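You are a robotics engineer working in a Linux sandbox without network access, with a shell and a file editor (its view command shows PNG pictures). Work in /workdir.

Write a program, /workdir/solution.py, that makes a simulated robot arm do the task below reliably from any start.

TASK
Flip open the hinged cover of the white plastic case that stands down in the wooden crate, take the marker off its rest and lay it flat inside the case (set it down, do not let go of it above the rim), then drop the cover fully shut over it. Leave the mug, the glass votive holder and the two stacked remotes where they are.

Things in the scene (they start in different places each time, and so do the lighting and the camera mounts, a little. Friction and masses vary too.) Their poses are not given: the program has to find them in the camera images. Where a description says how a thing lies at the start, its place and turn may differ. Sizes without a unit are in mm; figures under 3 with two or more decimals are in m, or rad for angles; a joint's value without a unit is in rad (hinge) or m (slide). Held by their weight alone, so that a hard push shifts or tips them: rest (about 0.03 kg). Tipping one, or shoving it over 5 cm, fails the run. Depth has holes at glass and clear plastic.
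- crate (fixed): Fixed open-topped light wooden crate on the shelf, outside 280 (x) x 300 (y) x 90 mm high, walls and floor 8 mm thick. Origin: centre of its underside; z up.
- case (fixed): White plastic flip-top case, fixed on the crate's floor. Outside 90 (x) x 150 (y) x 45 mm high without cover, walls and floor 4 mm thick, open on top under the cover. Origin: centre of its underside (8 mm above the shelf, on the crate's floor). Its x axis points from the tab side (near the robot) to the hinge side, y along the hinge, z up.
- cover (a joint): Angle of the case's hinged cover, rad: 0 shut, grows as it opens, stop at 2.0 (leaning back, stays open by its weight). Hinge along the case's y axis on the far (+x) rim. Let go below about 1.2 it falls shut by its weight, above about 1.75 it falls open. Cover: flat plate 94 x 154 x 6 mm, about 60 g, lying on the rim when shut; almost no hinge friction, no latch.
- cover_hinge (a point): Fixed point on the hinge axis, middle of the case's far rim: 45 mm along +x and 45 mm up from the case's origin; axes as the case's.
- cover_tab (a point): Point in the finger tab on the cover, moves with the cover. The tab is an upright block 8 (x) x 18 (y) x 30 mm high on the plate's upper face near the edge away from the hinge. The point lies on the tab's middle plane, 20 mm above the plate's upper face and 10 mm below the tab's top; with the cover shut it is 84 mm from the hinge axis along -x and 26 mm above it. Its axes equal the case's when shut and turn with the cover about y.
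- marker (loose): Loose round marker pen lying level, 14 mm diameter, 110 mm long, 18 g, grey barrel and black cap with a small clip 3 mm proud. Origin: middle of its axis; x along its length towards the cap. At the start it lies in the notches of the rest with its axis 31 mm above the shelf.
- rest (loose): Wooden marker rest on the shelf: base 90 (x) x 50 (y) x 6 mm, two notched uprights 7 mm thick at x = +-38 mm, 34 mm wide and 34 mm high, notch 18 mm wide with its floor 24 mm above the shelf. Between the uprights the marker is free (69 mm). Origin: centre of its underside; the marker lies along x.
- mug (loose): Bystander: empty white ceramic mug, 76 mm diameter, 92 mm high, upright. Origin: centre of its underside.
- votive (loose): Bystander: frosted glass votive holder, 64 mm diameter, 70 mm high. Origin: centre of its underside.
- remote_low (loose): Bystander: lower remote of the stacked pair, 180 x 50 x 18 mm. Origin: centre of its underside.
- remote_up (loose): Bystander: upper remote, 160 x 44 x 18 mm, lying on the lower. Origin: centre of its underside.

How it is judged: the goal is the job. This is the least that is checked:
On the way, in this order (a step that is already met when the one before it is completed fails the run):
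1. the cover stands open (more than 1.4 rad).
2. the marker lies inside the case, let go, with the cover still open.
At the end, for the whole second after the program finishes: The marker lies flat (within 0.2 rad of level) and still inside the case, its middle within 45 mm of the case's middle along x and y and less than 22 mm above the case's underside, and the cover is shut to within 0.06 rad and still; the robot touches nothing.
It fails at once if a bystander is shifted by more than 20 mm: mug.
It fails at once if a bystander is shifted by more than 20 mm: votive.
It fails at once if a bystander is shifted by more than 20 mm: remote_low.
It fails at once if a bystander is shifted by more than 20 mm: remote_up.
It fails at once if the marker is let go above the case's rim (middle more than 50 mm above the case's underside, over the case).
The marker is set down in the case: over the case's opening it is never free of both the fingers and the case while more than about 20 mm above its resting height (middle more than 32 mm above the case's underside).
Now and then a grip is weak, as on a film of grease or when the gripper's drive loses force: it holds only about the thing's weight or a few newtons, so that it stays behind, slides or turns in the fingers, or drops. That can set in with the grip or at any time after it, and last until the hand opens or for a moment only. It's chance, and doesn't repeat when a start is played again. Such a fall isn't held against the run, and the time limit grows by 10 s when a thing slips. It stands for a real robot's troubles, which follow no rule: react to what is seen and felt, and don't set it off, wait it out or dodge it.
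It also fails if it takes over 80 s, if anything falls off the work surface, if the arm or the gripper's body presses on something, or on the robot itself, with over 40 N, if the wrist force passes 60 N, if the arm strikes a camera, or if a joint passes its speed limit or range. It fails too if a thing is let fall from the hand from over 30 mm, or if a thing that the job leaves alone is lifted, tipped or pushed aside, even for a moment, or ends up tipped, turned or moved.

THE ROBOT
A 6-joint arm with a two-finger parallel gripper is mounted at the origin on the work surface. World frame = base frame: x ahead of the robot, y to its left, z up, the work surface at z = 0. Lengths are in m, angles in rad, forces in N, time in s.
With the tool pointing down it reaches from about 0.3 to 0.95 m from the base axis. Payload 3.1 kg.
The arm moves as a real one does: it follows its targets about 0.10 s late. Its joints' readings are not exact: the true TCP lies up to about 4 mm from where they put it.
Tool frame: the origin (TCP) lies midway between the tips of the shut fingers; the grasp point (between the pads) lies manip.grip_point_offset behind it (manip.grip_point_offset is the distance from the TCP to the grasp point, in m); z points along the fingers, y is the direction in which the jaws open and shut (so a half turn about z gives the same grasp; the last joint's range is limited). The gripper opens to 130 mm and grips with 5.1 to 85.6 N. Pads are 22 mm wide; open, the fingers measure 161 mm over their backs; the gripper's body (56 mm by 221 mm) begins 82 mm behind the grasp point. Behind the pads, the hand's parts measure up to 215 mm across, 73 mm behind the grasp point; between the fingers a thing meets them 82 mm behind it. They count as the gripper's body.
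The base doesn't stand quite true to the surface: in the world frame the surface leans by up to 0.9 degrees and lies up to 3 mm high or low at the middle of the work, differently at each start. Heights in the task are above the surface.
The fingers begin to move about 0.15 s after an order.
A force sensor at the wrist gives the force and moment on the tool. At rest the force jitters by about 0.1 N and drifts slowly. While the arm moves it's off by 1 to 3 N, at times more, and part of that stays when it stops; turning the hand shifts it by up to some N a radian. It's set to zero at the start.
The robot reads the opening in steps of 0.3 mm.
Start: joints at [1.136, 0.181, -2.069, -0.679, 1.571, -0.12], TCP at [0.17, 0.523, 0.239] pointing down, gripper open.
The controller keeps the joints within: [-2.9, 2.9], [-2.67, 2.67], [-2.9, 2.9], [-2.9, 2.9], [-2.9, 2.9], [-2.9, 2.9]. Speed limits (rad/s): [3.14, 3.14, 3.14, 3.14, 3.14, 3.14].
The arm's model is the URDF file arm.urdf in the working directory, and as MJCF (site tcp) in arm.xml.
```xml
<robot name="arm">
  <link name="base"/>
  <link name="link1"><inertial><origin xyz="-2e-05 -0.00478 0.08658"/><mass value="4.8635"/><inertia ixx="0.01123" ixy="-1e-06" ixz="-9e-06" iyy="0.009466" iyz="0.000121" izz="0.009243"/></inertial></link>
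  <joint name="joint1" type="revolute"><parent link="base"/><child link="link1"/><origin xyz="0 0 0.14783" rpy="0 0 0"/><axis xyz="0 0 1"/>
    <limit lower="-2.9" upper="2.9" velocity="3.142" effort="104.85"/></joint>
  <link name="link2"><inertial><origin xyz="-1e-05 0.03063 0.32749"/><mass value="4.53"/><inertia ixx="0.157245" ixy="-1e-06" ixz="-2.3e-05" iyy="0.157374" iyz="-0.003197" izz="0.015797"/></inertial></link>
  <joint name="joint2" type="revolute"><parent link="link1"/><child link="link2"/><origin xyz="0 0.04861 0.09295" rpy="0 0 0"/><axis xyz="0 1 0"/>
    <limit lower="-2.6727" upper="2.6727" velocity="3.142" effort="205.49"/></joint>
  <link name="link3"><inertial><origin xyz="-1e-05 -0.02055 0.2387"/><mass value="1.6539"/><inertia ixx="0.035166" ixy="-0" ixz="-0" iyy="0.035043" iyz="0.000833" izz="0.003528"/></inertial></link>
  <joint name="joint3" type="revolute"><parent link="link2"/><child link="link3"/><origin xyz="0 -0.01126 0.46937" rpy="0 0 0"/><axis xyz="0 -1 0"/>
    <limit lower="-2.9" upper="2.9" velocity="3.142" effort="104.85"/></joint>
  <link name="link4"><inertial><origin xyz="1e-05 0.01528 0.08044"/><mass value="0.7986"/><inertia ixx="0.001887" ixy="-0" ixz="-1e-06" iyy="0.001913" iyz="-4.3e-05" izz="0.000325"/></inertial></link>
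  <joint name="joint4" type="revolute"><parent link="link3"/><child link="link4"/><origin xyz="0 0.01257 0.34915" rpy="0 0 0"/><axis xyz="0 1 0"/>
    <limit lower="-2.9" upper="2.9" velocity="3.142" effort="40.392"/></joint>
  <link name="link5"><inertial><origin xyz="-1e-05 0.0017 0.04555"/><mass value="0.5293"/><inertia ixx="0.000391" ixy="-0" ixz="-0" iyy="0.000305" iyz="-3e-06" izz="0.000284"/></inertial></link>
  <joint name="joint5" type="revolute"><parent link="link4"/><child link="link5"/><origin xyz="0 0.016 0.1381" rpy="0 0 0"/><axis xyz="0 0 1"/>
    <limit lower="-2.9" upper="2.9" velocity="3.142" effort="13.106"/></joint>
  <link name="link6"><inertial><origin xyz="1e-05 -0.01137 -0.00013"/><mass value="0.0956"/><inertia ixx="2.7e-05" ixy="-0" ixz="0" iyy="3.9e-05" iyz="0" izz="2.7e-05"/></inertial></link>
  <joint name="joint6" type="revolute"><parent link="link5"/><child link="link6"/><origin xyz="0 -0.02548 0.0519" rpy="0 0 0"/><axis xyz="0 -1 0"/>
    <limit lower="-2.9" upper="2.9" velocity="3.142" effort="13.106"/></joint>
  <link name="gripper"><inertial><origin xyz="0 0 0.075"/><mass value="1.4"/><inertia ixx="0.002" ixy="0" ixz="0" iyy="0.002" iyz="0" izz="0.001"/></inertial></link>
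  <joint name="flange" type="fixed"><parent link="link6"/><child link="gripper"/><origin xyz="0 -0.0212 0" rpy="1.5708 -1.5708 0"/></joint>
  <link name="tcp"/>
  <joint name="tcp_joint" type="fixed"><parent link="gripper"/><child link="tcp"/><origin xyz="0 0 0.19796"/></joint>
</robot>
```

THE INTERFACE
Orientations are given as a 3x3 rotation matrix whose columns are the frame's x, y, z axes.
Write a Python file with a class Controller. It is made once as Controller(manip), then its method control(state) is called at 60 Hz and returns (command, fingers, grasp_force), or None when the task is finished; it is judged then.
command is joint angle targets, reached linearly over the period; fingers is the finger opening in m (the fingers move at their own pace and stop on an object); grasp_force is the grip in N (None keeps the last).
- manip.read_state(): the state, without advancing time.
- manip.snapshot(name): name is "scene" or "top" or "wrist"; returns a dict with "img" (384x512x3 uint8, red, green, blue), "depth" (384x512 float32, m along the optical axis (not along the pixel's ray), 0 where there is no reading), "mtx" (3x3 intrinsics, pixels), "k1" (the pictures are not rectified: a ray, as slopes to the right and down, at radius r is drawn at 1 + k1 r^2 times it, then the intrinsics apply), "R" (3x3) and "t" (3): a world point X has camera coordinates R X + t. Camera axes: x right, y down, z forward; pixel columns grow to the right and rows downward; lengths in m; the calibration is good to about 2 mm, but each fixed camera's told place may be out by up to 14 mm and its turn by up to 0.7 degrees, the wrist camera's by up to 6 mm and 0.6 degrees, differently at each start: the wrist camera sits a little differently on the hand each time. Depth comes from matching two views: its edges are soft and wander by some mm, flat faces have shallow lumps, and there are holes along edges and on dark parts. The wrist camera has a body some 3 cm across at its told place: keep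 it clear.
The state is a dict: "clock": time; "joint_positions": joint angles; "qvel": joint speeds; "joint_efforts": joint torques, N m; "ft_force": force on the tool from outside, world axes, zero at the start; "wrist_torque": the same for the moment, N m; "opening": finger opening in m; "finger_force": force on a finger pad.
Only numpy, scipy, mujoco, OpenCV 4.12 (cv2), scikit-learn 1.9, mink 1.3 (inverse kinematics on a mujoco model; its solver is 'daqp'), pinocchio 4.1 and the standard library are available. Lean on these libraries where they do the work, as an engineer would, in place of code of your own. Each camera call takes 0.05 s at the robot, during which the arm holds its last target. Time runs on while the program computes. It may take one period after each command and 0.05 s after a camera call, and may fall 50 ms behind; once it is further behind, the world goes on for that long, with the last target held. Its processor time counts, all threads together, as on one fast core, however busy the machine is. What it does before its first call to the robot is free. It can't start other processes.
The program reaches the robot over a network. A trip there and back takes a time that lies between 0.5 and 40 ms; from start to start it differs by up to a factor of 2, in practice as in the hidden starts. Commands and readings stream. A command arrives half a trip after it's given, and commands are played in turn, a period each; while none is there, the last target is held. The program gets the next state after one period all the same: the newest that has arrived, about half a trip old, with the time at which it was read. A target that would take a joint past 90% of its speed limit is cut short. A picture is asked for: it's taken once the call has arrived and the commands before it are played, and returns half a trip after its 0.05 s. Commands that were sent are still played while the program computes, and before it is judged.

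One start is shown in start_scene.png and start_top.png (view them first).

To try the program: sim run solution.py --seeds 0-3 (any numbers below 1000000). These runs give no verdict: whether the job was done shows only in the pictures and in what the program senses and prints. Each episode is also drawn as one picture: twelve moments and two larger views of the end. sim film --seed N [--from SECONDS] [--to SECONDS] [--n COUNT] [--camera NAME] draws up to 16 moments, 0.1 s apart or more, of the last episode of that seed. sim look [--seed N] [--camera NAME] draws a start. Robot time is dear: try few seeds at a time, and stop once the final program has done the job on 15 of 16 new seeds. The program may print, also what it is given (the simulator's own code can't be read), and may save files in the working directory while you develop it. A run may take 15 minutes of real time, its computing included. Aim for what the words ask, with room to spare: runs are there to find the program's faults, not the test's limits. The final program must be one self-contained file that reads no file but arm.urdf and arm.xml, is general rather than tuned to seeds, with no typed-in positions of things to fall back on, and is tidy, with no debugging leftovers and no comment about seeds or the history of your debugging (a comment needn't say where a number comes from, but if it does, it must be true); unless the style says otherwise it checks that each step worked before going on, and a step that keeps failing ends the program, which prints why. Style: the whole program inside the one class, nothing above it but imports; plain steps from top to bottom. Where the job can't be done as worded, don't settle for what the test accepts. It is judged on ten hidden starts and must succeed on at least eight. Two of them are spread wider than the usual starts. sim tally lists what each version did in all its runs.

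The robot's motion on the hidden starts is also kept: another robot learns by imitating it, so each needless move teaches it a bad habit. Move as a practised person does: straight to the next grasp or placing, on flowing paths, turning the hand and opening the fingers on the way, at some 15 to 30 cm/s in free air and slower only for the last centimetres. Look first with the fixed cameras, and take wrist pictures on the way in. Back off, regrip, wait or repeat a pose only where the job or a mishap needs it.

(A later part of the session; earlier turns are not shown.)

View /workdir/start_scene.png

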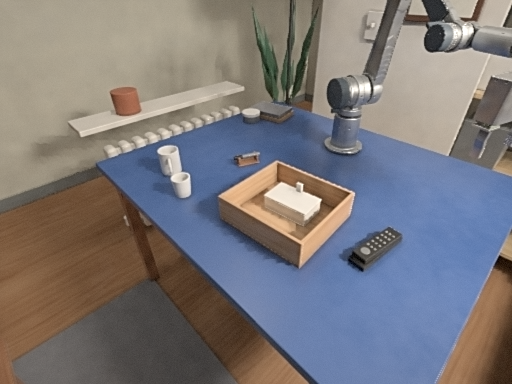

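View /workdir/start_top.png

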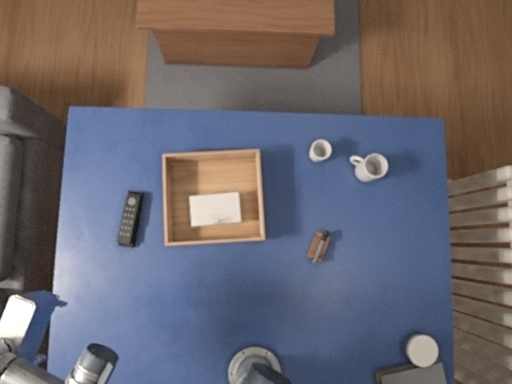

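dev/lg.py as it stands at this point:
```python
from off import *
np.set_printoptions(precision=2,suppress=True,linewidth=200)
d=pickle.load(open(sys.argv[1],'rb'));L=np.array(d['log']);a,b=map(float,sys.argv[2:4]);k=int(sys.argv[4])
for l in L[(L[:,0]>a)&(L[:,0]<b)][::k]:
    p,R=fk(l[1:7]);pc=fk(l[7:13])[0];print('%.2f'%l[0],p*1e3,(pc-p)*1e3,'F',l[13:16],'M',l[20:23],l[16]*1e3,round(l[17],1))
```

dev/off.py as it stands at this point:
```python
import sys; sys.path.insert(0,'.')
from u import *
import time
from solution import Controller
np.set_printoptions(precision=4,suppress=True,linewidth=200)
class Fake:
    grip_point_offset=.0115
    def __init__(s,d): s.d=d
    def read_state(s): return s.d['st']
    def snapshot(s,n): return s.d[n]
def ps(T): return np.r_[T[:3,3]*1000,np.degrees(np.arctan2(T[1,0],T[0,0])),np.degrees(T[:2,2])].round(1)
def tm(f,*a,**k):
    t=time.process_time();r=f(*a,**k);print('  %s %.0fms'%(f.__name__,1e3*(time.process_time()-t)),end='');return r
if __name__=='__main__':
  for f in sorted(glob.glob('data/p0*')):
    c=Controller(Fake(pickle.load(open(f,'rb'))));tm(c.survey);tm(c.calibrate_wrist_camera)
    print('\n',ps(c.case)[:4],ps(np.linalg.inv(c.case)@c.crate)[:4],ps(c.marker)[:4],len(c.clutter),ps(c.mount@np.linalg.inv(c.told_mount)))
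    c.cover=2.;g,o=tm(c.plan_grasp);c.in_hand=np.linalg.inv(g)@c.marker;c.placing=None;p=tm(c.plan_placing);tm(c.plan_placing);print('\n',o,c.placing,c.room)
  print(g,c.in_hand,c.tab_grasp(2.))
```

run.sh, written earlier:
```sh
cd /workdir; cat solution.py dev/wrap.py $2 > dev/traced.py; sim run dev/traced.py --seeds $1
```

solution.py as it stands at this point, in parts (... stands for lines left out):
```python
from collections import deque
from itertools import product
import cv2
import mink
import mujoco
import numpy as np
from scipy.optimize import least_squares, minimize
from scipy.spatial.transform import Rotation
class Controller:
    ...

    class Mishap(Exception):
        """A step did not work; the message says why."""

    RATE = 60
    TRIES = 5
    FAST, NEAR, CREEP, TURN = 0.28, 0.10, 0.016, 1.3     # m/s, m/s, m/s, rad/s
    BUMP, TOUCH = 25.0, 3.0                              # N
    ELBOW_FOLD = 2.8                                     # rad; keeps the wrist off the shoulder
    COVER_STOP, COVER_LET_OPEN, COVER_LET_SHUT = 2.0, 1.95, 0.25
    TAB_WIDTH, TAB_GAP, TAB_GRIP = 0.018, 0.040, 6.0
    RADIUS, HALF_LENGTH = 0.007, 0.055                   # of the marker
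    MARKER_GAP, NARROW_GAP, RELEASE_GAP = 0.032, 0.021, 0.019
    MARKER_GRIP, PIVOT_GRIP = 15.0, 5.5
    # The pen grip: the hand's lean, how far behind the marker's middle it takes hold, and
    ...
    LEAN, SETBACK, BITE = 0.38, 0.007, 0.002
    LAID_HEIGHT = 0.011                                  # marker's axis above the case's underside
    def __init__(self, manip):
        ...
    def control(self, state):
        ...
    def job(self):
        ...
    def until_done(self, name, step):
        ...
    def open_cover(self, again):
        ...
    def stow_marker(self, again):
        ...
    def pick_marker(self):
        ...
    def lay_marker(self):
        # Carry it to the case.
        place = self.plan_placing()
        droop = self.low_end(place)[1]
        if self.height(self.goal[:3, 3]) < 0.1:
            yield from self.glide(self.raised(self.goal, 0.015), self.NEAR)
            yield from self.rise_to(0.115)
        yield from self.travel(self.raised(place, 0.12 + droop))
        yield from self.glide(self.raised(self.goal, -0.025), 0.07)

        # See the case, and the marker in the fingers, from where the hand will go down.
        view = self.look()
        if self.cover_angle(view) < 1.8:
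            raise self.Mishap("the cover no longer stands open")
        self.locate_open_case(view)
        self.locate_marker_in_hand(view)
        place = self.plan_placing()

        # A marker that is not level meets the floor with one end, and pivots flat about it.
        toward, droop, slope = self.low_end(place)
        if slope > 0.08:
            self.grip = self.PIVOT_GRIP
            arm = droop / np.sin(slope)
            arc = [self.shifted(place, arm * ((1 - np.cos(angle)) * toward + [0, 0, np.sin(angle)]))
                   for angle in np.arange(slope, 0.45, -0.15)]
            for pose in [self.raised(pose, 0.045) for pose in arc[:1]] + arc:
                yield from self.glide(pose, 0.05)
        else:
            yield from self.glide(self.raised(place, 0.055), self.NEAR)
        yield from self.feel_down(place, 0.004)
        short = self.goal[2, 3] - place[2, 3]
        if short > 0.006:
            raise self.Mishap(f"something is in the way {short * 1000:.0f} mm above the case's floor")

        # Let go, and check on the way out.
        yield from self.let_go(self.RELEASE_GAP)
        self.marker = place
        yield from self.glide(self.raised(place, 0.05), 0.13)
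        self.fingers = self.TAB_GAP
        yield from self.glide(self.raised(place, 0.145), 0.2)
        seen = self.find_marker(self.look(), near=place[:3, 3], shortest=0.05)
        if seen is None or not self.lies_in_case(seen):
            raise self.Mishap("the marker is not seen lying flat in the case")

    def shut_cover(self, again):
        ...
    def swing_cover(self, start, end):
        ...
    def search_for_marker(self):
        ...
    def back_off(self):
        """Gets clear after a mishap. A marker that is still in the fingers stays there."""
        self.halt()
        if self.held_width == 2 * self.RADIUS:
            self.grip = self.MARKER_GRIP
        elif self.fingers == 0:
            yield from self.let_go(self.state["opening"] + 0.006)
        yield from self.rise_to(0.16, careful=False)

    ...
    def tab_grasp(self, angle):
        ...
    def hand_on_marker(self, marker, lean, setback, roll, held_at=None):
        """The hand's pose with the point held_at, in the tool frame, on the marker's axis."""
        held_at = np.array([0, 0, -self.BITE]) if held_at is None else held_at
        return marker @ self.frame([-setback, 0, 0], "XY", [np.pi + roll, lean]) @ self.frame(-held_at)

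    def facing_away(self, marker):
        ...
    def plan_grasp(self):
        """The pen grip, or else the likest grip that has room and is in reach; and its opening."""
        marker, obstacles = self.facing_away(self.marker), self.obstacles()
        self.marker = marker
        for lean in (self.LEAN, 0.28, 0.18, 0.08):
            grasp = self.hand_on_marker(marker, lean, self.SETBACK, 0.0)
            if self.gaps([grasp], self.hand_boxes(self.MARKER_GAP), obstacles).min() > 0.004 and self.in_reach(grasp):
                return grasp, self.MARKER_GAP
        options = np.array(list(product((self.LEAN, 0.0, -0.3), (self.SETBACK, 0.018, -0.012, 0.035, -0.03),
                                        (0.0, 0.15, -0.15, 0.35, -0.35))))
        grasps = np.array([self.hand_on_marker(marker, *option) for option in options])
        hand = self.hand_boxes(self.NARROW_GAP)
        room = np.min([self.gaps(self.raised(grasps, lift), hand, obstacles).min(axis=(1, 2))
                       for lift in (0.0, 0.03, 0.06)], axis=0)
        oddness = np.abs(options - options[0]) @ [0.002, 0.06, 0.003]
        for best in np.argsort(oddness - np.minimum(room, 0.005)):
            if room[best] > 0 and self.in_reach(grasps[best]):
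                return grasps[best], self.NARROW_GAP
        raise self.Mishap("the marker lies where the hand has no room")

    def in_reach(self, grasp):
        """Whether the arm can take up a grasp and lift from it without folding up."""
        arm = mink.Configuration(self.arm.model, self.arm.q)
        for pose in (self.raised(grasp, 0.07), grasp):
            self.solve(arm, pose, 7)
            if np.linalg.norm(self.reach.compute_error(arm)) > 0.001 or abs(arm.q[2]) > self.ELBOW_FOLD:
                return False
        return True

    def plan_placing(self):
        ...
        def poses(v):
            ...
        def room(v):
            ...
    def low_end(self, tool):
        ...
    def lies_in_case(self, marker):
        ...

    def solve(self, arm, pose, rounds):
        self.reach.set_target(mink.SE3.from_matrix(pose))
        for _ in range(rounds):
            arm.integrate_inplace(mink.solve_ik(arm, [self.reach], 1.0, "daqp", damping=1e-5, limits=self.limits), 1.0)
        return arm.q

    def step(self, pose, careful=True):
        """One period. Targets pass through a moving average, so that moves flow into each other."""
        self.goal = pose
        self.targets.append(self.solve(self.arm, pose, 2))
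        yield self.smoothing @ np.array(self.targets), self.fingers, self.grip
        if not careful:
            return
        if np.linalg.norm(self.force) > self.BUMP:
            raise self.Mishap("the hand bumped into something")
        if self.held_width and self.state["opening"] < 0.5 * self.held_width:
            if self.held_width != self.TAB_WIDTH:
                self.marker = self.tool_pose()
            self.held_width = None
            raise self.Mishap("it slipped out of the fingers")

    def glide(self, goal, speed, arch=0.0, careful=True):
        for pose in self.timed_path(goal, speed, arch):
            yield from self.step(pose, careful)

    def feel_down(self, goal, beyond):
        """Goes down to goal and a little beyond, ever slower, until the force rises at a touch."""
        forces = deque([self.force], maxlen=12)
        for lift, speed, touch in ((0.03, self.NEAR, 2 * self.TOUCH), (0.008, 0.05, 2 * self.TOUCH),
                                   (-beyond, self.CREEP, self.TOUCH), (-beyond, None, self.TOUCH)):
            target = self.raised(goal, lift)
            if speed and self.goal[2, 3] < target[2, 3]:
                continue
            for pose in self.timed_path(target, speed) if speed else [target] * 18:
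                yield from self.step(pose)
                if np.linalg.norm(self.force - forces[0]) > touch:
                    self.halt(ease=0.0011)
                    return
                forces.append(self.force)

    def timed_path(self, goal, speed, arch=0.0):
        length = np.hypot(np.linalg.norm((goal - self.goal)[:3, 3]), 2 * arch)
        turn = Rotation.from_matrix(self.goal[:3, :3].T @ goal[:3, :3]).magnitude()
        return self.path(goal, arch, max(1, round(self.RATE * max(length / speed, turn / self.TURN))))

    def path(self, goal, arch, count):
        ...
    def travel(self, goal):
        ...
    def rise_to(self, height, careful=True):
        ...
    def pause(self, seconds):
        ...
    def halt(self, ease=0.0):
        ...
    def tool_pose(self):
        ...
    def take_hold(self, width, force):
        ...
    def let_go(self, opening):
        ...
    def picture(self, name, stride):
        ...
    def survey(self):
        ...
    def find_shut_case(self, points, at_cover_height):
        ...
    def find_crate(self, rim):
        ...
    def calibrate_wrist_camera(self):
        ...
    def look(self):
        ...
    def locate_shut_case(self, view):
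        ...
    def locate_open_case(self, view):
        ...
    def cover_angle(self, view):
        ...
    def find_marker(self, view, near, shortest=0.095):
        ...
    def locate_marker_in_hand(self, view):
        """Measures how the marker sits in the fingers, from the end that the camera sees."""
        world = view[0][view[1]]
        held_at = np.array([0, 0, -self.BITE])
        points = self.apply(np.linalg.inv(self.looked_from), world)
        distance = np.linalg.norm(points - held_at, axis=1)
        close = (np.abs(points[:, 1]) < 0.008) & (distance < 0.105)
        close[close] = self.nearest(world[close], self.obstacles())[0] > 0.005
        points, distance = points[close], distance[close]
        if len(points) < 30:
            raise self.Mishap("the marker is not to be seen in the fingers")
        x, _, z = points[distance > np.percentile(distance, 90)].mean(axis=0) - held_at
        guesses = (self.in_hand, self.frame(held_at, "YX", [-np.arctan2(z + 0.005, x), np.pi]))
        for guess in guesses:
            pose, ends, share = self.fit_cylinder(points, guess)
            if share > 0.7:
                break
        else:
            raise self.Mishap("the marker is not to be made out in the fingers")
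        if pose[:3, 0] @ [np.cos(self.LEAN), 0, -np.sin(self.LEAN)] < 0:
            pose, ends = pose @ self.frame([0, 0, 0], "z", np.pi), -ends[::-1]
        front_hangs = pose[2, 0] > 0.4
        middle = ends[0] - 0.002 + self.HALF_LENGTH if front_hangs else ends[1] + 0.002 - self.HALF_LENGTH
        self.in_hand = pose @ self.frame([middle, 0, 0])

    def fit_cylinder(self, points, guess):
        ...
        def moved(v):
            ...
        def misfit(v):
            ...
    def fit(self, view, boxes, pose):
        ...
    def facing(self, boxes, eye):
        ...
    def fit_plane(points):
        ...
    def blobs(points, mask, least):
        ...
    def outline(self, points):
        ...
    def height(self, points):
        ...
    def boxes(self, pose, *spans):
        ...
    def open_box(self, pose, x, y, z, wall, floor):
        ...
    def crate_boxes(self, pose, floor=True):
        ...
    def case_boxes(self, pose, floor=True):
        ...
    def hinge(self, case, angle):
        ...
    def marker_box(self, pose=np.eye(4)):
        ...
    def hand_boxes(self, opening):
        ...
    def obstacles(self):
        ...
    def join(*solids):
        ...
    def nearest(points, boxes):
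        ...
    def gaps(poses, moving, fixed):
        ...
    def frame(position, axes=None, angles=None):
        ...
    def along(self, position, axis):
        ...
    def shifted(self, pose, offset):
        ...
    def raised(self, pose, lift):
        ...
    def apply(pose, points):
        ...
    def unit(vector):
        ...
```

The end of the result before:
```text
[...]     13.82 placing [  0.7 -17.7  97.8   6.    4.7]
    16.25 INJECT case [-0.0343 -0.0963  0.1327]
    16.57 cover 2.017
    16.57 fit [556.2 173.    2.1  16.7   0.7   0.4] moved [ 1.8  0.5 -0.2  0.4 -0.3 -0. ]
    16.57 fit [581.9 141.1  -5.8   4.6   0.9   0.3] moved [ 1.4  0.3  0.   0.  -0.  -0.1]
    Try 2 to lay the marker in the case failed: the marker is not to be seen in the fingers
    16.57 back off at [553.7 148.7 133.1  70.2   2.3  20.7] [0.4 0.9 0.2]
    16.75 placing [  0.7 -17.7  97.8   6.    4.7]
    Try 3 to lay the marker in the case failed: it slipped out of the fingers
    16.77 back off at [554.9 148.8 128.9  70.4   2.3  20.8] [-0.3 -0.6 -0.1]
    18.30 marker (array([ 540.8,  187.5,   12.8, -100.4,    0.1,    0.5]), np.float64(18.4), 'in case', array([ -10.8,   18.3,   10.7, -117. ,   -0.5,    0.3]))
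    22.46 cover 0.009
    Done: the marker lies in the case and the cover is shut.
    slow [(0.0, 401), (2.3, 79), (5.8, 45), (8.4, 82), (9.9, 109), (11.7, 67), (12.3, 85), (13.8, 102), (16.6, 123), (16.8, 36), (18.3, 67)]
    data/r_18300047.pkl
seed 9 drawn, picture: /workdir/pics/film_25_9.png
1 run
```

```bash
cd /workdir; python - <<'E'
import pickle,numpy as np
np.set_printoptions(precision=2,suppress=True,linewidth=200)
for f in('18062775','18300047','17955848'):
    L=np.array(pickle.load(open(f'data/r_{f}.pkl','rb'))['log']);v=np.diff(L[:,7:13],axis=0)*60
    i=np.where(abs(v).max(1)>1.9)[0]
    print(f)
    for j in i[::4]:print(round(L[j,0],2),v[j],L[j,7:13])
E
python dev/lg.py data/r_18198949.pkl 19.3 20.4 3
```

```text
18062775
4.74 [ 0.56 -1.87 -2.72 -2.12 -0.68  0.71] [ 0.1   0.52 -1.87 -0.57  1.68  0.37]
12.0 [-0.05  1.27 -0.31 -1.96  0.24  0.03] [-0.92  0.53 -2.72 -1.87  1.69 -0.55]
12.07 [-0.05  1.33 -0.25 -1.97  0.24  0.04] [-0.93  0.61 -2.74 -2.01  1.71 -0.54]
12.13 [-0.04  1.37 -0.19 -1.95  0.24  0.05] [-0.93  0.7  -2.76 -2.14  1.72 -0.54]
14.83 [-0.02 -1.32  0.35  1.96  0.03 -0.13] [-0.58  0.49 -2.7  -1.96  1.56 -0.  ]
14.9 [-0.05 -1.66  0.66  3.06  0.07 -0.34] [-0.58  0.39 -2.66 -1.8   1.56 -0.01]
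14.97 [-0.07 -1.73  0.97  3.81  0.07 -0.5 ] [-0.58  0.28 -2.61 -1.57  1.57 -0.04]
15.03 [-0.05 -1.4   1.12  3.75  0.04 -0.53] [-0.59  0.17 -2.54 -1.32  1.57 -0.08]
15.1 [-0.03 -0.89  1.    2.94 -0.   -0.44] [-0.59  0.09 -2.47 -1.08  1.57 -0.11]
15.65 [-0.23  0.64 -0.9  -2.08  0.07  0.01] [-0.61  0.06 -2.44 -0.97  1.58 -0.15]
15.72 [-0.26  0.89 -0.99 -2.47  0.09  0.01] [-0.63  0.11 -2.51 -1.13  1.58 -0.15]
15.78 [-0.19  0.86 -0.75 -2.05  0.07  0.01] [-0.64  0.17 -2.57 -1.28  1.59 -0.15]
16.33 [-0.04  1.19 -0.43 -2.38  0.12 -0.01] [-0.66  0.45 -2.71 -1.81  1.6  -0.15]
16.4 [-0.04  1.31 -0.38 -2.45  0.12 -0.  ] [-0.66  0.54 -2.73 -1.98  1.61 -0.15]
16.47 [-0.03  1.16 -0.26 -1.97  0.09  0.  ] [-0.67  0.62 -2.76 -2.13  1.62 -0.15]
18300047
10.35 [-0.04  7.58 -0.22 -7.7  -0.02  0.01] [-0.96  0.75 -2.8  -2.25  1.6  -0.1 ]
11.28 [ 0.   -1.55  0.73  2.91 -0.06 -0.15] [-0.96  0.26 -2.69 -1.63  1.6  -0.11]
11.35 [ 0.01 -1.63  1.05  3.74 -0.1  -0.24] [-0.96  0.16 -2.64 -1.41  1.59 -0.12]
11.42 [ 0.02 -1.27  1.1   3.48 -0.12 -0.24] [-0.96  0.05 -2.56 -1.16  1.58 -0.14]
11.48 [ 0.02 -0.67  0.75  2.17 -0.09 -0.16] [-0.96 -0.02 -2.5  -0.96  1.58 -0.15]
12.01 [-0.02  0.99 -0.99 -2.64  0.07  0.27] [-0.96  0.02 -2.54 -1.04  1.58 -0.14]
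12.08 [-0.02  1.1  -0.89 -2.57  0.05  0.24] [-0.96  0.09 -2.6  -1.22  1.58 -0.12]
17955848
7.67 [-0.03  1.11 -0.36 -1.91  0.09  0.03] [-0.5   0.44 -2.67 -1.72  1.61 -0.23]
7.73 [-0.04  1.32 -0.37 -2.2   0.11  0.04] [-0.5   0.52 -2.7  -1.86  1.62 -0.22]
7.8 [-0.04  1.41 -0.3  -2.23  0.11  0.05] [-0.5   0.61 -2.72 -2.01  1.63 -0.22]
7.87 [-0.03  1.46 -0.23 -2.21  0.11  0.05] [-0.5   0.71 -2.74 -2.16  1.63 -0.22]
7.93 [-0.03  1.42 -0.14 -2.05  0.1   0.05] [-0.5   0.81 -2.75 -2.3   1.64 -0.21]
19.32 [616.78 138.98  63.75] [  0.34  -0.21 -12.66] F [ 0.36  0.09 -0.15] M [-0.42  0.19 -0.  ] 13.312 5.4
19.37 [616.9  139.02  58.8 ] [  0.3   -0.26 -11.91] F [ 0.42  0.35 -0.09] M [-0.42  0.18 -0.  ] 13.312 5.4
19.42 [616.97 139.07  53.93] [  0.28  -0.31 -10.58] F [-0.07  0.42  0.01] M [-0.43  0.2  -0.  ] 13.312 5.4
19.47 [616.99 139.11  49.4 ] [ 0.28 -0.34 -9.  ] F [ 0.01  0.48 -0.22] M [-0.43  0.19  0.01] 13.312 5.4
19.52 [616.96 139.16  45.4 ] [ 0.31 -0.4  -7.62] F [ 0.44  0.34 -0.67] M [-0.44  0.2   0.01] 13.312 5.4
19.57 [617.02 139.18  42.12] [ 0.25 -0.41 -6.87] F [ 0.04  0.19 -1.03] M [-0.44  0.2   0.  ] 13.312 5.4
19.62 [617.07 139.2   39.32] [ 0.2  -0.43 -6.61] F [-0.61  0.82 -0.28] M [-0.42  0.19 -0.01] 13.312 5.4
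19.67 [617.11 139.21  36.77] [ 0.17 -0.45 -6.59] F [0.   0.39 0.19] M [-0.43  0.19  0.  ] 13.312 5.4
19.72 [617.1  139.21  34.24] [ 0.17 -0.45 -6.55] F [-0.18  0.49  0.28] M [-0.43  0.2  -0.01] 13.312 5.4
19.77 [617.03 139.22  31.72] [ 0.24 -0.46 -6.28] F [-0.14 -0.   -0.19] M [-0.42  0.18  0.  ] 13.312 5.4
19.82 [616.92 139.21  29.15] [ 0.35 -0.45 -5.54] F [-0.18  0.09 -0.19] M [-0.43  0.18  0.  ] 13.312 5.4
19.87 [616.81 139.27  26.78] [ 0.45 -0.51 -4.52] F [-0.13  0.4   0.77] M [-0.3   0.13  0.  ] 13.312 5.5
19.92 [616.89 139.42  25.02] [ 0.37 -0.66 -3.75] F [0.27 0.51 1.8 ] M [-0.28  0.11 -0.  ] 13.056 5.5
19.97 [616.56 139.54  23.1 ] [ 0.7  -0.78 -2.65] F [-0.19  0.17  0.07] M [-0.39  0.18  0.  ] 12.799999999999999 5.5
20.02 [616.29 139.64  21.56] [ 0.97 -0.87 -1.92] F [ 0.09  0.34 -0.63] M [-0.42  0.2  -0.  ] 12.544 5.5
20.07 [616.24 139.61  20.55] [ 1.02 -0.84 -1.71] F [-0.3   0.43  0.11] M [-0.39  0.19 -0.  ] 12.032 5.4
20.12 [616.43 139.53  20.  ] [ 0.83 -0.76 -1.96] F [-1.32  0.16  3.77] M [-0.14  0.29  0.07] 11.52 5.8
20.17 [616.94 139.43  19.9 ] [-0.17  0.03  0.09] F [-1.81 -0.17  6.39] M [-0.03  0.3   0.1 ] 11.52 6.2
20.22 [617.5  139.36  19.88] [-0.72  0.1   0.74] F [-0.76 -0.2   8.08] M [0.06 0.13 0.06] 10.496 15.6
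20.27 [617.53 139.31  19.97] [-0.72  0.15  3.  ] F [-0.57  0.14  6.56] M [0.07 0.09 0.06] 10.239999999999998 15.4
20.32 [617.5  139.26  20.13] [-0.62  0.2   7.82] F [0.33 0.   1.87] M [-0.25  0.03 -0.02] 10.239999999999998 14.6
20.37 [617.01 139.35  20.79] [-0.07  0.11 14.76] F [ 0.05  0.14 -1.25] M [-0.38  0.19  0.  ] 10.239999999999998 14.3
```

```bash
cd /workdir; python - <<'E'
s=open('solution.py').read()
def rep(a,b):
    global s
    assert s.count(a)>=1,a
    s=s.replace(a,b)
def between(a,b,t):
    global s
    i=s.index(a);j=s.index(b,i);s=s[:i]+t+s[j:]
between("    def step(","    def glide",'''    def step(self, pose, careful=True):
        """One period, or more if a joint would have to hurry.

        Targets pass through a moving average, so that moves flow into each other.
        """
        self.goal = pose
        last, joints = self.targets[-1], self.solve(self.arm, pose, 2)
        periods = 1 + int(np.abs(joints - last).max() * self.RATE / self.JOINT_SPEED)
        for target in np.linspace(last, joints, periods + 1)[1:]:
            self.targets.append(target)
            yield self.smoothing @ np.array(self.targets), self.fingers, self.grip
            if careful and np.linalg.norm(self.force) > self.BUMP:
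                self.halt()
                raise self.Mishap("the hand bumped into something")
        if careful and self.held_width and self.state["opening"] < 0.5 * self.held_width:
            if self.held_width != self.TAB_WIDTH:
                self.marker = self.tool_pose()
            self.held_width, self.fingers = None, self.held_width + 0.005
            raise self.Mishap("it slipped out of the fingers")

''')
rep("    BUMP, TOUCH","    JOINT_SPEED = 2.2                                    # rad/s\n    BUMP, TOUCH")
rep('''stays there."""
        self.halt()
''','''stays there."""
''')
between("    def feel_down","    def timed_path",'''    def feel_down(self, goal, beyond):
        """Goes down to goal and a little beyond, ever slower, until the force rises at a touch."""
        forces = deque([self.force], maxlen=12)
        for lift, speed in ((0.03, self.NEAR), (0.008, 0.05), (-beyond, self.CREEP), (-beyond, None)):
            target = self.raised(goal, lift)
            if speed and self.goal[2, 3] < target[2, 3]:
                continue
            for pose in self.timed_path(target, speed) if speed else [target] * 18:
                yield from self.step(pose)
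                expected = self.tool_pose()[2, 3] - goal[2, 3] < 0.004
                if np.linalg.norm(self.force - forces[0]) > (self.TOUCH if expected else 2 * self.TOUCH):
                    self.halt(ease=0.0011)
                    return
                forces.append(self.force)

''')
between("        short = self.goal[2, 3]","        # Let go, and check",'''        if self.goal[2, 3] - place[2, 3] > 0.004:
            self.locate_marker_in_hand(self.look())
            short = (np.linalg.inv(self.case) @ self.looked_from @ self.in_hand)[2, 3] - self.LAID_HEIGHT
            if short > 0.005:
                raise self.Mishap(f"something holds the marker {short * 1000:.0f} mm above the case's floor")

''')
rep("self.nearest(world[close], self.obstacles())[0]","self.nearest(world[close], self.join(self.crate_boxes(self.crate), self.case_boxes(self.case)))[0]")
rep("""        held_at = np.array([0, 0, -self.BITE]) if held_at is None else held_at
""","""        if held_at is None:
            held_at = np.array([0, 0, -self.BITE - 0.005 * (self.LEAN - abs(lean))])
""")
rep('''on the marker's axis."""
        if held_at''','''on the marker's axis.

        Without held_at, the less the hand leans the deeper it bites: its pads' corners hang less low.
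        """
        if held_at''')
rep("@ [0.002, 0.06, 0.003]","@ [0.002, 0.06, 0.006]")
rep("(self.SETBACK, 0.018, -0.012, 0.035, -0.03)","(self.SETBACK, 0.018, -0.005, 0.032)")
open('solution.py','w').write(s)
E
sim film --seed 9 --from 8.6 --to 10.4 --n 4; python dev/lg.py data/r_18300047.pkl 9.2 10.3 6
```

```text
picture: /workdir/pics/part_1_9.png
9.22 [ 307.51 -314.53   62.82] [ -0.23   3.7  -14.62] F [ 1.34 -2.71 -0.72] M [0.05 0.05 0.01] 32.0 0.0
9.32 [ 308.12 -315.08   52.03] [ -0.87   4.29 -12.82] F [-0.61 -0.7  -0.67] M [0.23 0.2  0.01] 32.0 0.0
9.42 [ 307.87 -314.56   42.53] [-0.63  3.8  -9.48] F [-0.93 -0.43 -0.58] M [0.26 0.2  0.01] 32.0 0.0
9.52 [ 307.41 -313.91   35.33] [-0.19  3.16 -5.41] F [-1.04 -0.45 -0.69] M [0.27 0.24 0.01] 32.0 0.0
9.62 [ 307.41 -313.25   31.27] [-0.19  2.5  -2.07] F [-1.12 -0.08 -0.22] M [0.28 0.23 0.01] 32.0 0.0
9.72 [ 307.52 -312.91   29.81] [-0.3   2.17 -0.62] F [-0.84 -0.26 -0.14] M [0.27 0.22 0.02] 32.0 0.0
9.82 [ 307.67 -312.83   29.63] [-0.46  2.09 -0.44] F [-1.31 -0.73  0.18] M [0.3  0.21 0.02] 15.616 0.4
9.92 [ 307.51 -312.42   29.61] [-0.3   1.68 -0.34] F [-0.61 -0.53  0.57] M [0.21 0.18 0.  ] 13.568 15.0
10.02 [ 307.3  -312.     29.59] [-0.06  1.23  1.8 ] F [-0.5  -0.48  0.72] M [0.18 0.15 0.  ] 13.568 15.0
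10.12 [ 307.01 -311.52   30.28] [0.29 0.67 8.86] F [-0.87 -0.43 -0.71] M [0.27 0.24 0.01] 15.872 0.0
10.22 [ 306.91 -311.06   35.66] [ 0.5   0.04 17.8 ] F [-0.87  0.24 -1.25] M [0.28 0.23 0.01] 16.895999999999997 0.0
```

View /workdir/pics/part_1_9.png

```bash
cd /workdir; python - <<'E'
import pickle,numpy as np
np.set_printoptions(precision=4,suppress=True,linewidth=200)
for f,a,b in(('18300047',8.8,10.3),('18062775',12.3,13.4),('17955848',8.2,9.1)):
    L=np.array(pickle.load(open(f'data/r_{f}.pkl','rb'))['log'])
    for l in L[(L[:,0]>a)&(L[:,0]<b)][::8]:print(round(l[0],2),l[1:7],l[7:13]-l[1:7])
    print()
E
```

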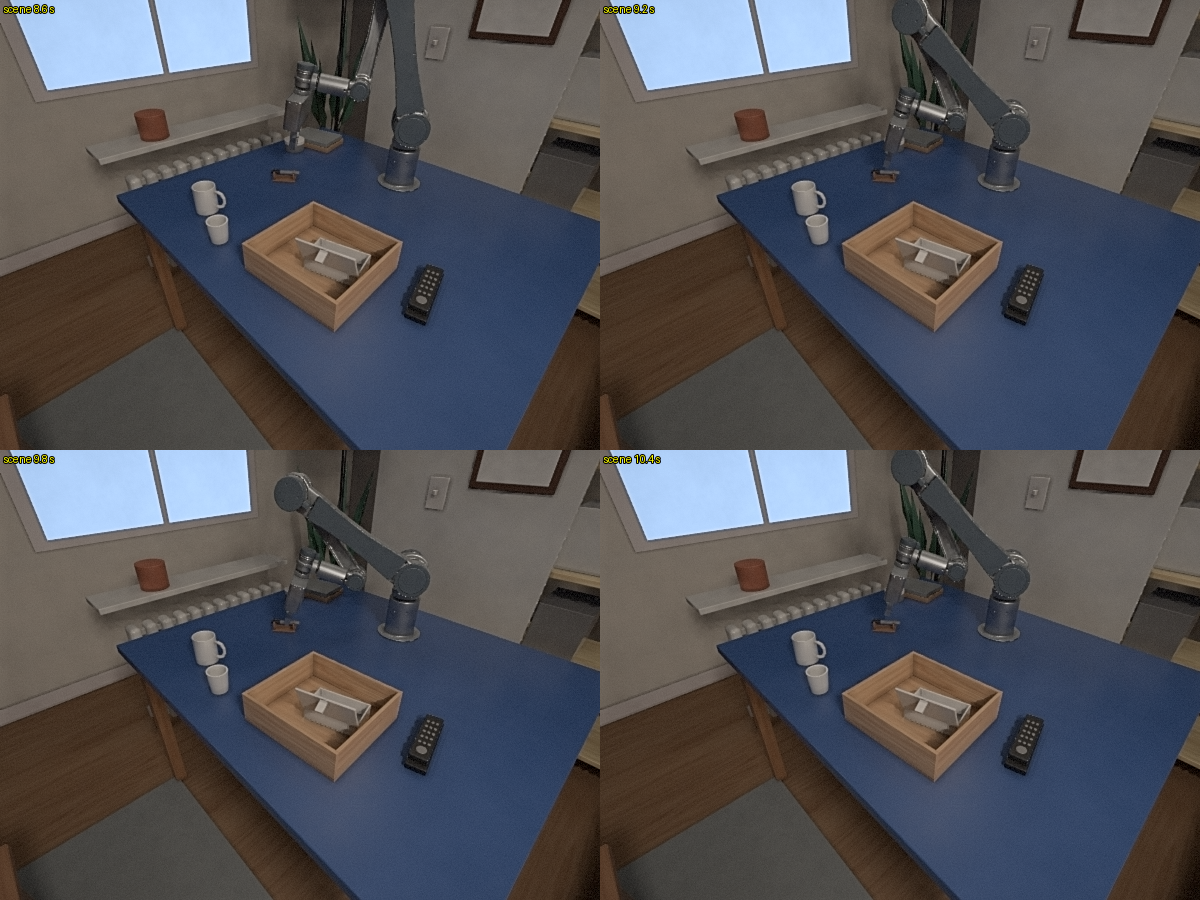

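```text
8.82 [-0.9493  0.3937 -2.7359 -1.7327  1.5702  0.0081] [-0.0034  0.1479 -0.0345 -0.2109  0.0084 -0.0358]
8.95 [-0.951   0.54   -2.7664 -1.9433  1.575  -0.0275] [-0.0047  0.1648 -0.0266 -0.2254  0.0144 -0.0408]
9.08 [-0.9571  0.7014 -2.7883 -2.1637  1.5848 -0.067 ] [-0.0013  0.1405 -0.0137 -0.1788  0.0133 -0.0303]
9.22 [-0.9595  0.8358 -2.7922 -2.3312  1.5927 -0.0939] [ 0.0006  0.0893 -0.0099 -0.099   0.0068 -0.0081]
9.35 [-0.96    0.9217 -2.7933 -2.4243  1.5947 -0.1004] [ 0.0012  0.063  -0.006  -0.0627  0.0048 -0.0016]
9.48 [-0.9601  0.9806 -2.7931 -2.4813  1.5949 -0.101 ] [ 0.0012  0.0351 -0.0038 -0.0343  0.0046 -0.001 ]
9.62 [-0.96    1.0121 -2.7923 -2.5113  1.5964 -0.1014] [ 0.0012  0.0108 -0.0039 -0.0108  0.0031 -0.0006]
9.75 [-0.96    1.0209 -2.7923 -2.5203  1.5978 -0.1016] [ 0.0012  0.002  -0.0039 -0.0019  0.0018 -0.0004]
9.88 [-0.96    1.0219 -2.7929 -2.5218  1.5986 -0.1017] [ 0.0012  0.001  -0.0033 -0.0003  0.001  -0.0003]
10.02 [-0.96    1.0221 -2.7944 -2.5222  1.599  -0.1018] [ 0.0012 -0.0102 -0.0027  0.0101  0.0006 -0.0002]
10.15 [-0.9599  1.0114 -2.7965 -2.5108  1.5991 -0.1019] [ 0.0011 -0.0603 -0.0043  0.056   0.0004 -0.0001]
10.28 [-0.9596  0.9489 -2.8001 -2.4503  1.5993 -0.1019] [ 0.0008 -0.1215 -0.0009  0.1189  0.0003 -0.0001]

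12.32 [-0.9308  0.778  -2.7637 -2.2428  1.7337 -0.5439] [-0.0048  0.1482 -0.014  -0.197   0.0247  0.0115]
12.45 [-0.9358  0.9266 -2.7676 -2.4341  1.7552 -0.5384] [-0.0006  0.0839 -0.0062 -0.0947  0.0082  0.0074]
12.58 [-0.9386  1.0113 -2.7665 -2.5251  1.7607 -0.5368] [ 0.0022  0.0543 -0.0002 -0.0517  0.0028  0.0059]
12.72 [-0.9363  1.065  -2.7605 -2.5735  1.7612 -0.5367] [-0.0001  0.031  -0.0013 -0.0287  0.0023  0.0058]
12.85 [-0.9367  1.0941 -2.7576 -2.5992  1.762  -0.5344] [ 0.0003  0.0101 -0.0026 -0.0098  0.0015  0.0035]
12.98 [-0.9358  1.1026 -2.7576 -2.6072  1.7629 -0.533 ] [-0.0006  0.0017 -0.0026 -0.0018  0.0005  0.002 ]
13.12 [-0.9359  1.1036 -2.7576 -2.6085  1.7631 -0.532 ] [-0.0005  0.0008 -0.0027 -0.0005  0.0004  0.0011]
13.25 [-0.9361  1.1037 -2.7577 -2.6088  1.7632 -0.5316] [-0.0003 -0.009  -0.0042  0.0076  0.0002  0.0006]
13.38 [-0.9364  1.0928 -2.7613 -2.5991  1.7632 -0.5313] [-0.0001 -0.0519 -0.0086  0.044   0.0002  0.0004]

8.22 [-0.5089  0.9694 -2.7468 -2.5151  1.6498 -0.2156] [ 0.001   0.0793 -0.0041 -0.0857  0.0034  0.0078]
8.35 [-0.5101  1.0446 -2.7436 -2.5939  1.6514 -0.2146] [ 0.0023  0.0511  0.0008 -0.0459  0.0017  0.0067]
8.48 [-0.5077  1.0913 -2.7364 -2.6341  1.6525 -0.214 ] [-0.0002  0.0274 -0.0018 -0.0239  0.0007  0.0062]
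8.62 [-0.5084  1.1152 -2.7343 -2.6545  1.6522 -0.2114] [ 0.0005  0.0078 -0.0029 -0.0069  0.001   0.0036]
8.75 [-0.508   1.1212 -2.7343 -2.66    1.6527 -0.2099] [ 0.0002  0.0017 -0.0029 -0.0014  0.0005  0.0021]
8.88 [-0.5078  1.122  -2.7343 -2.6611  1.6529 -0.209 ] [-0.0001  0.0009 -0.0029 -0.0002  0.0003  0.0012]
9.02 [-0.5078  1.1222 -2.7349 -2.6614  1.653  -0.2085] [-0.0001 -0.0119 -0.0049  0.01    0.0002  0.0007]
```

```bash
cd /workdir; python - <<'E'
s=open('solution.py').read()
s=s.replace("    ELBOW_FOLD = 2.8                                     # rad; keeps the wrist off the shoulder","    FOLD = (2.8, 2.66)                                   # rad; most that elbow and wrist may bend")
s=s.replace("abs(arm.q[2]) > self.ELBOW_FOLD","(np.abs(arm.q[2:4]) > self.FOLD).any()")
open('solution.py','w').write(s)
E
cat > dev/t4.py <<'E'
from off import *
c=Controller(Fake(pickle.load(open(sorted(glob.glob('data/p0*'))[0],'rb'))));c.survey();c.cover=2.
rng=np.random.default_rng(0);R=[];q0=c.arm.q
for i in range(150):
    c.crate=c.frame([rng.uniform(.45,.72),rng.uniform(-.05,.28),0],'z',rng.uniform(-.3,.3))
    rel=c.frame([rng.uniform(-.055,0),rng.uniform(-.055,.055),.008],'z',rng.uniform(-.35,.35))
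    if (abs(c.apply(rel,np.array([[a*.047,b*.077,0] for a in(1,-1) for b in(1,-1)])))[:,:2]>[.125,.135]).any():continue
    c.case=c.crate@rel;c.in_hand=np.linalg.inv(c.hand_on_marker(np.eye(4),.38,.007,0));c.placing=None;p=c.plan_placing()
    c.arm.update(q0);err=0;qs=[]
    for T in(c.raised(c.tab_grasp(0),.1),c.tab_grasp(0),c.tab_grasp(1),c.tab_grasp(2),c.tab_grasp(2)@c.frame([0,0,-.065]),c.raised(p,.12),c.raised(p,.06),p):
        c.goal=c.arm.get_transform_frame_to_world('tcp','site').as_matrix()
        for P in c.path(T,0,12):q=c.solve(c.arm,P,3)
        err=max(err,np.linalg.norm(c.reach.compute_error(c.arm)));qs.append(q)
    qs=np.abs(qs);R.append(np.r_[c.placing[4],err*1e3,qs.max(0)[2:],qs[:,2].min(),np.hypot(*c.case[:2,3])])
R=np.array(R);print(len(R));print(np.percentile(R,[0,5,50,95,100],axis=0));print(R[(R[:,0]<3)|(R[:,1]>.5)|(R[:,3]>2.66)])
E
python dev/t4.py
for L in -0.3 0.85; do cat > dev/i_l.py <<E

Traced=Controller
class Controller(Traced):
    once=True
    def plan_grasp(s):
        g,o=super().plan_grasp()
        if s.once: g=s.hand_on_marker(s.marker,$L,.007,0,np.array([0,0,-.005]))
        return g,o
    def pick_marker(s):
        yield from super().pick_marker()
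        if s.once: s.in_hand=np.linalg.inv(s.hand_on_marker(np.eye(4),.38,.007,0))
        s.once=False
E
sh dev/run.sh 3 dev/i_l.py; done
```

```text
144
[[3.5374 0.     1.8363 1.0541 1.5708 0.5808 0.6644 0.431 ]
 [4.4961 0.     1.9848 1.2088 1.5708 0.6173 0.9496 0.4615]
 [4.7272 0.     2.294  1.5922 1.8626 1.0963 1.4184 0.5992]
 [4.7272 0.     2.6672 2.2429 1.9538 1.6433 1.8318 0.7069]
 [4.7272 0.     2.8101 2.4277 1.9553 1.85   1.9451 0.7465]]
[]
seed 3: ran (21.53 s)
  peaks (forces smoothed over 0.04 s; joint_speed as a share of its limit): {'wrist_N': 13.15, 'joint_speed': 0.47}
  printed:
    2.33 fit [553.9 114.9  -4.8   1.1  -0.4  -0.6] moved [ 3.1  1.7  0.4 -0.1 -0.5 -0.6]
    5.72 cover 2.015
    7.81 marker (array([ 524.5, -346.4,   23.4, -166.6,   -0.6,   -0.1]), np.float64(33.4), 'in case', array([  80. , -448.1,   25.4, -158.1,   -0.2,    0.5]))
    9.31 placing [  0.7  17.7 -97.8  -6.    4.7]
    11.93 cover 2.015
    11.93 fit [512.9 109.2   2.2  -8.4  -0.7  -0.5] moved [ 1.5  0.7 -0.7 -0.  -0.3  0.1]
    11.93 fit [554.9 116.   -5.1   1.4  -0.8  -0.5] moved [ 1.   1.1 -0.4  0.3 -0.3  0.1]
    11.93 in hand [6.5 0.  0.6] -0.38 -> [ 7.6  0.  -6.9] 0.355
    11.93 placing [  0.3  18.3 -96.4  -5.9   4.5]
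    14.61 felt at 2.1
    15.69 marker (array([516.1, 129.7,  13.2, 116.3,   0.1,  -0.1]), np.float64(18.1), 'in case', array([  0.2,  20.9,  10.9, 124.8,   0.7,   0.5]))
    20.09 cover 0.013
    Done: the marker lies in the case and the cover is shut.
    slow [(0.0, 398), (2.3, 79), (5.7, 46), (7.8, 82), (9.3, 206), (9.8, 33), (11.9, 203), (15.7, 66)]
    data/r_18548482.pkl
seed 3 drawn, picture: /workdir/pics/film_26_3.png
1 run
seed 3: ran (25.47 s)
  peaks (forces smoothed over 0.04 s; joint_speed as a share of its limit): {'wrist_N': 9.63, 'joint_speed': 0.6}
  printed:
    2.33 fit [553.9 114.9  -4.8   1.1  -0.4  -0.6] moved [ 3.1  1.7  0.4 -0.1 -0.5 -0.6]
    5.72 cover 2.015
    7.81 marker (array([ 524.5, -346.4,   23.4, -166.6,   -0.6,   -0.1]), np.float64(33.4), 'in case', array([  80. , -448.1,   25.4, -158.1,   -0.2,    0.5]))
    9.38 placing [  0.7  17.7 -97.8  -6.    4.7]
    11.96 cover 2.014
    11.96 fit [513.  109.    2.1  -8.5  -0.8  -0.6] moved [ 1.6  0.5 -0.7 -0.1 -0.4 -0. ]
    11.96 fit [555.  115.9  -5.2   1.4  -0.8  -0.6] moved [ 1.1  1.  -0.4  0.3 -0.4  0.1]
    11.96 in hand [6.5 0.  0.6] -0.38 -> [14.4  4.5 10.1] -0.802
    11.96 placing [   3.9   11.5 -104.2   -6.     4.2]
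    13.18 felt at 22.3
    13.18 in hand [14.4  4.5 10.1] -0.802 -> [16.  -0.3 10.1] -0.76
    Try 1 to lay the marker in the case failed: something holds the marker 14 mm above the case's floor
    13.18 back off at [514.8 137.4  30.8 -67.2   5.9 -20.6] [-1.6 -0.   8.3]
    13.86 placing [   5.3   12.4 -106.4   -6.     3.5]
    14.22 cover 2.003
    14.22 fit [513.  109.5   2.3  -8.5  -0.7  -0.6] moved [-0.   0.5  0.1  0.1  0.1  0.1]
    14.22 fit [555.  116.1  -5.1   1.4  -0.8  -0.6] moved [ 0.1  0.2  0.  -0.  -0.  -0. ]
    14.22 in hand [16.  -0.3 10.1] -0.76 -> [18.1  0.4  7.1] -0.755
    14.22 placing [   5.6   11.3 -105.9   -5.8    2.9]
    15.71 felt at 21.8
    15.71 in hand [18.1  0.4  7.1] -0.755 -> [18.2  0.1  6.6] -0.763
    Try 2 to lay the marker in the case failed: something holds the marker 14 mm above the case's floor
    15.71 back off at [513.7 138.   27.  -68.3   5.5 -20.6] [-1.8 -0.8  8. ]
    16.41 placing [   5.7   11.3 -105.9   -6.     2.6]
    16.77 cover 2.000
    16.77 fit [513.  109.6   2.2  -8.6  -0.7  -0.6] moved [-0.   0.1 -0.1 -0.1 -0.  -0.1]
    16.77 fit [555.1 116.1  -5.    1.4  -0.8  -0.6] moved [ 0.1 -0.   0.1  0.  -0.  -0. ]
    16.77 in hand [18.2  0.1  6.6] -0.763 -> [20.   0.2  4.7] -0.736
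    16.77 placing [   5.9   11.4 -106.    -6.     0.4]
    18.26 felt at 21.9
    18.26 in hand [20.   0.2  4.7] -0.736 -> [19.7  0.1  4.3] -0.764
    Try 3 to lay the marker in the case failed: something holds the marker 14 mm above the case's floor
    18.26 back off at [513.4 138.9  24.5 -68.3   5.4 -20.6] [-1.8 -0.3  7.8]
    18.98 placing [   6.    11.4 -106.1   -6.    -0.1]
    19.34 cover 2.001
    19.34 fit [513.1 109.    2.1  -8.3  -0.7  -0.5] moved [ 0.2 -0.6 -0.   0.2 -0.   0.1]
    19.34 fit [555.1 115.9  -5.1   1.3  -0.8  -0.5] moved [-0.  -0.1 -0.1 -0.1  0.   0. ]
    19.34 in hand [19.7  0.1  4.3] -0.764 -> [21.3  0.1  2.6] -0.733
    19.34 placing [   6.2   11.4 -106.2   -6.    -1.9]
    20.81 felt at 21.6
    20.81 in hand [21.3  0.1  2.6] -0.733 -> [21.1 -0.1  2.7] -0.744
    Try 4 to lay the marker in the case failed: something holds the marker 13 mm above the case's floor
    20.81 back off at [513.4 138.6  22.  -68.2   5.4 -20.6] [-1.4 -1.3  5.3]
    21.53 placing [   6.3   11.4 -106.2   -6.    -1.9]
    21.92 cover 2.000
    21.92 fit [512.9 109.2   2.1  -8.4  -0.7  -0.6] moved [-0.2  0.1 -0.  -0.1  0.1 -0.1]
    21.92 fit [555.  116.1  -5.1   1.4  -0.8  -0.6] moved [-0.   0.1  0.   0.1  0.  -0. ]
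    21.92 in hand [21.1 -0.1  2.7] -0.744 -> [22.2 -0.   2. ] -0.708
    21.92 placing [   6.4   11.5 -106.2   -6.    -2.5]
    23.37 felt at 21.9
    23.37 in hand [22.2 -0.   2. ] -0.708 -> [21.3 -0.1  2.1] -0.752
    Try 5 to lay the marker in the case failed: something holds the marker 14 mm above the case's floor
    23.37 back off at [513.3 139.   21.6 -68.4   5.3 -20.6] [-1.8 -0.7  7.5]
    Stopped: could not lay the marker in the case in 5 tries
    slow [(0.0, 356), (2.3, 73), (5.7, 37), (7.8, 66), (9.4, 188), (12.0, 242), (13.2, 64), (13.9, 106), (14.2, 185), (15.7, 65), (16.4, 45), (16.8, 170), (18.3, 65), (19.0, 42), (19.3, 166), (20.8, 65), (21.5, 31), (21.9, 156), (23.4, 74)]
    data/r_18639235.pkl
seed 3 drawn, picture: /workdir/pics/film_27_3.png
1 run
```

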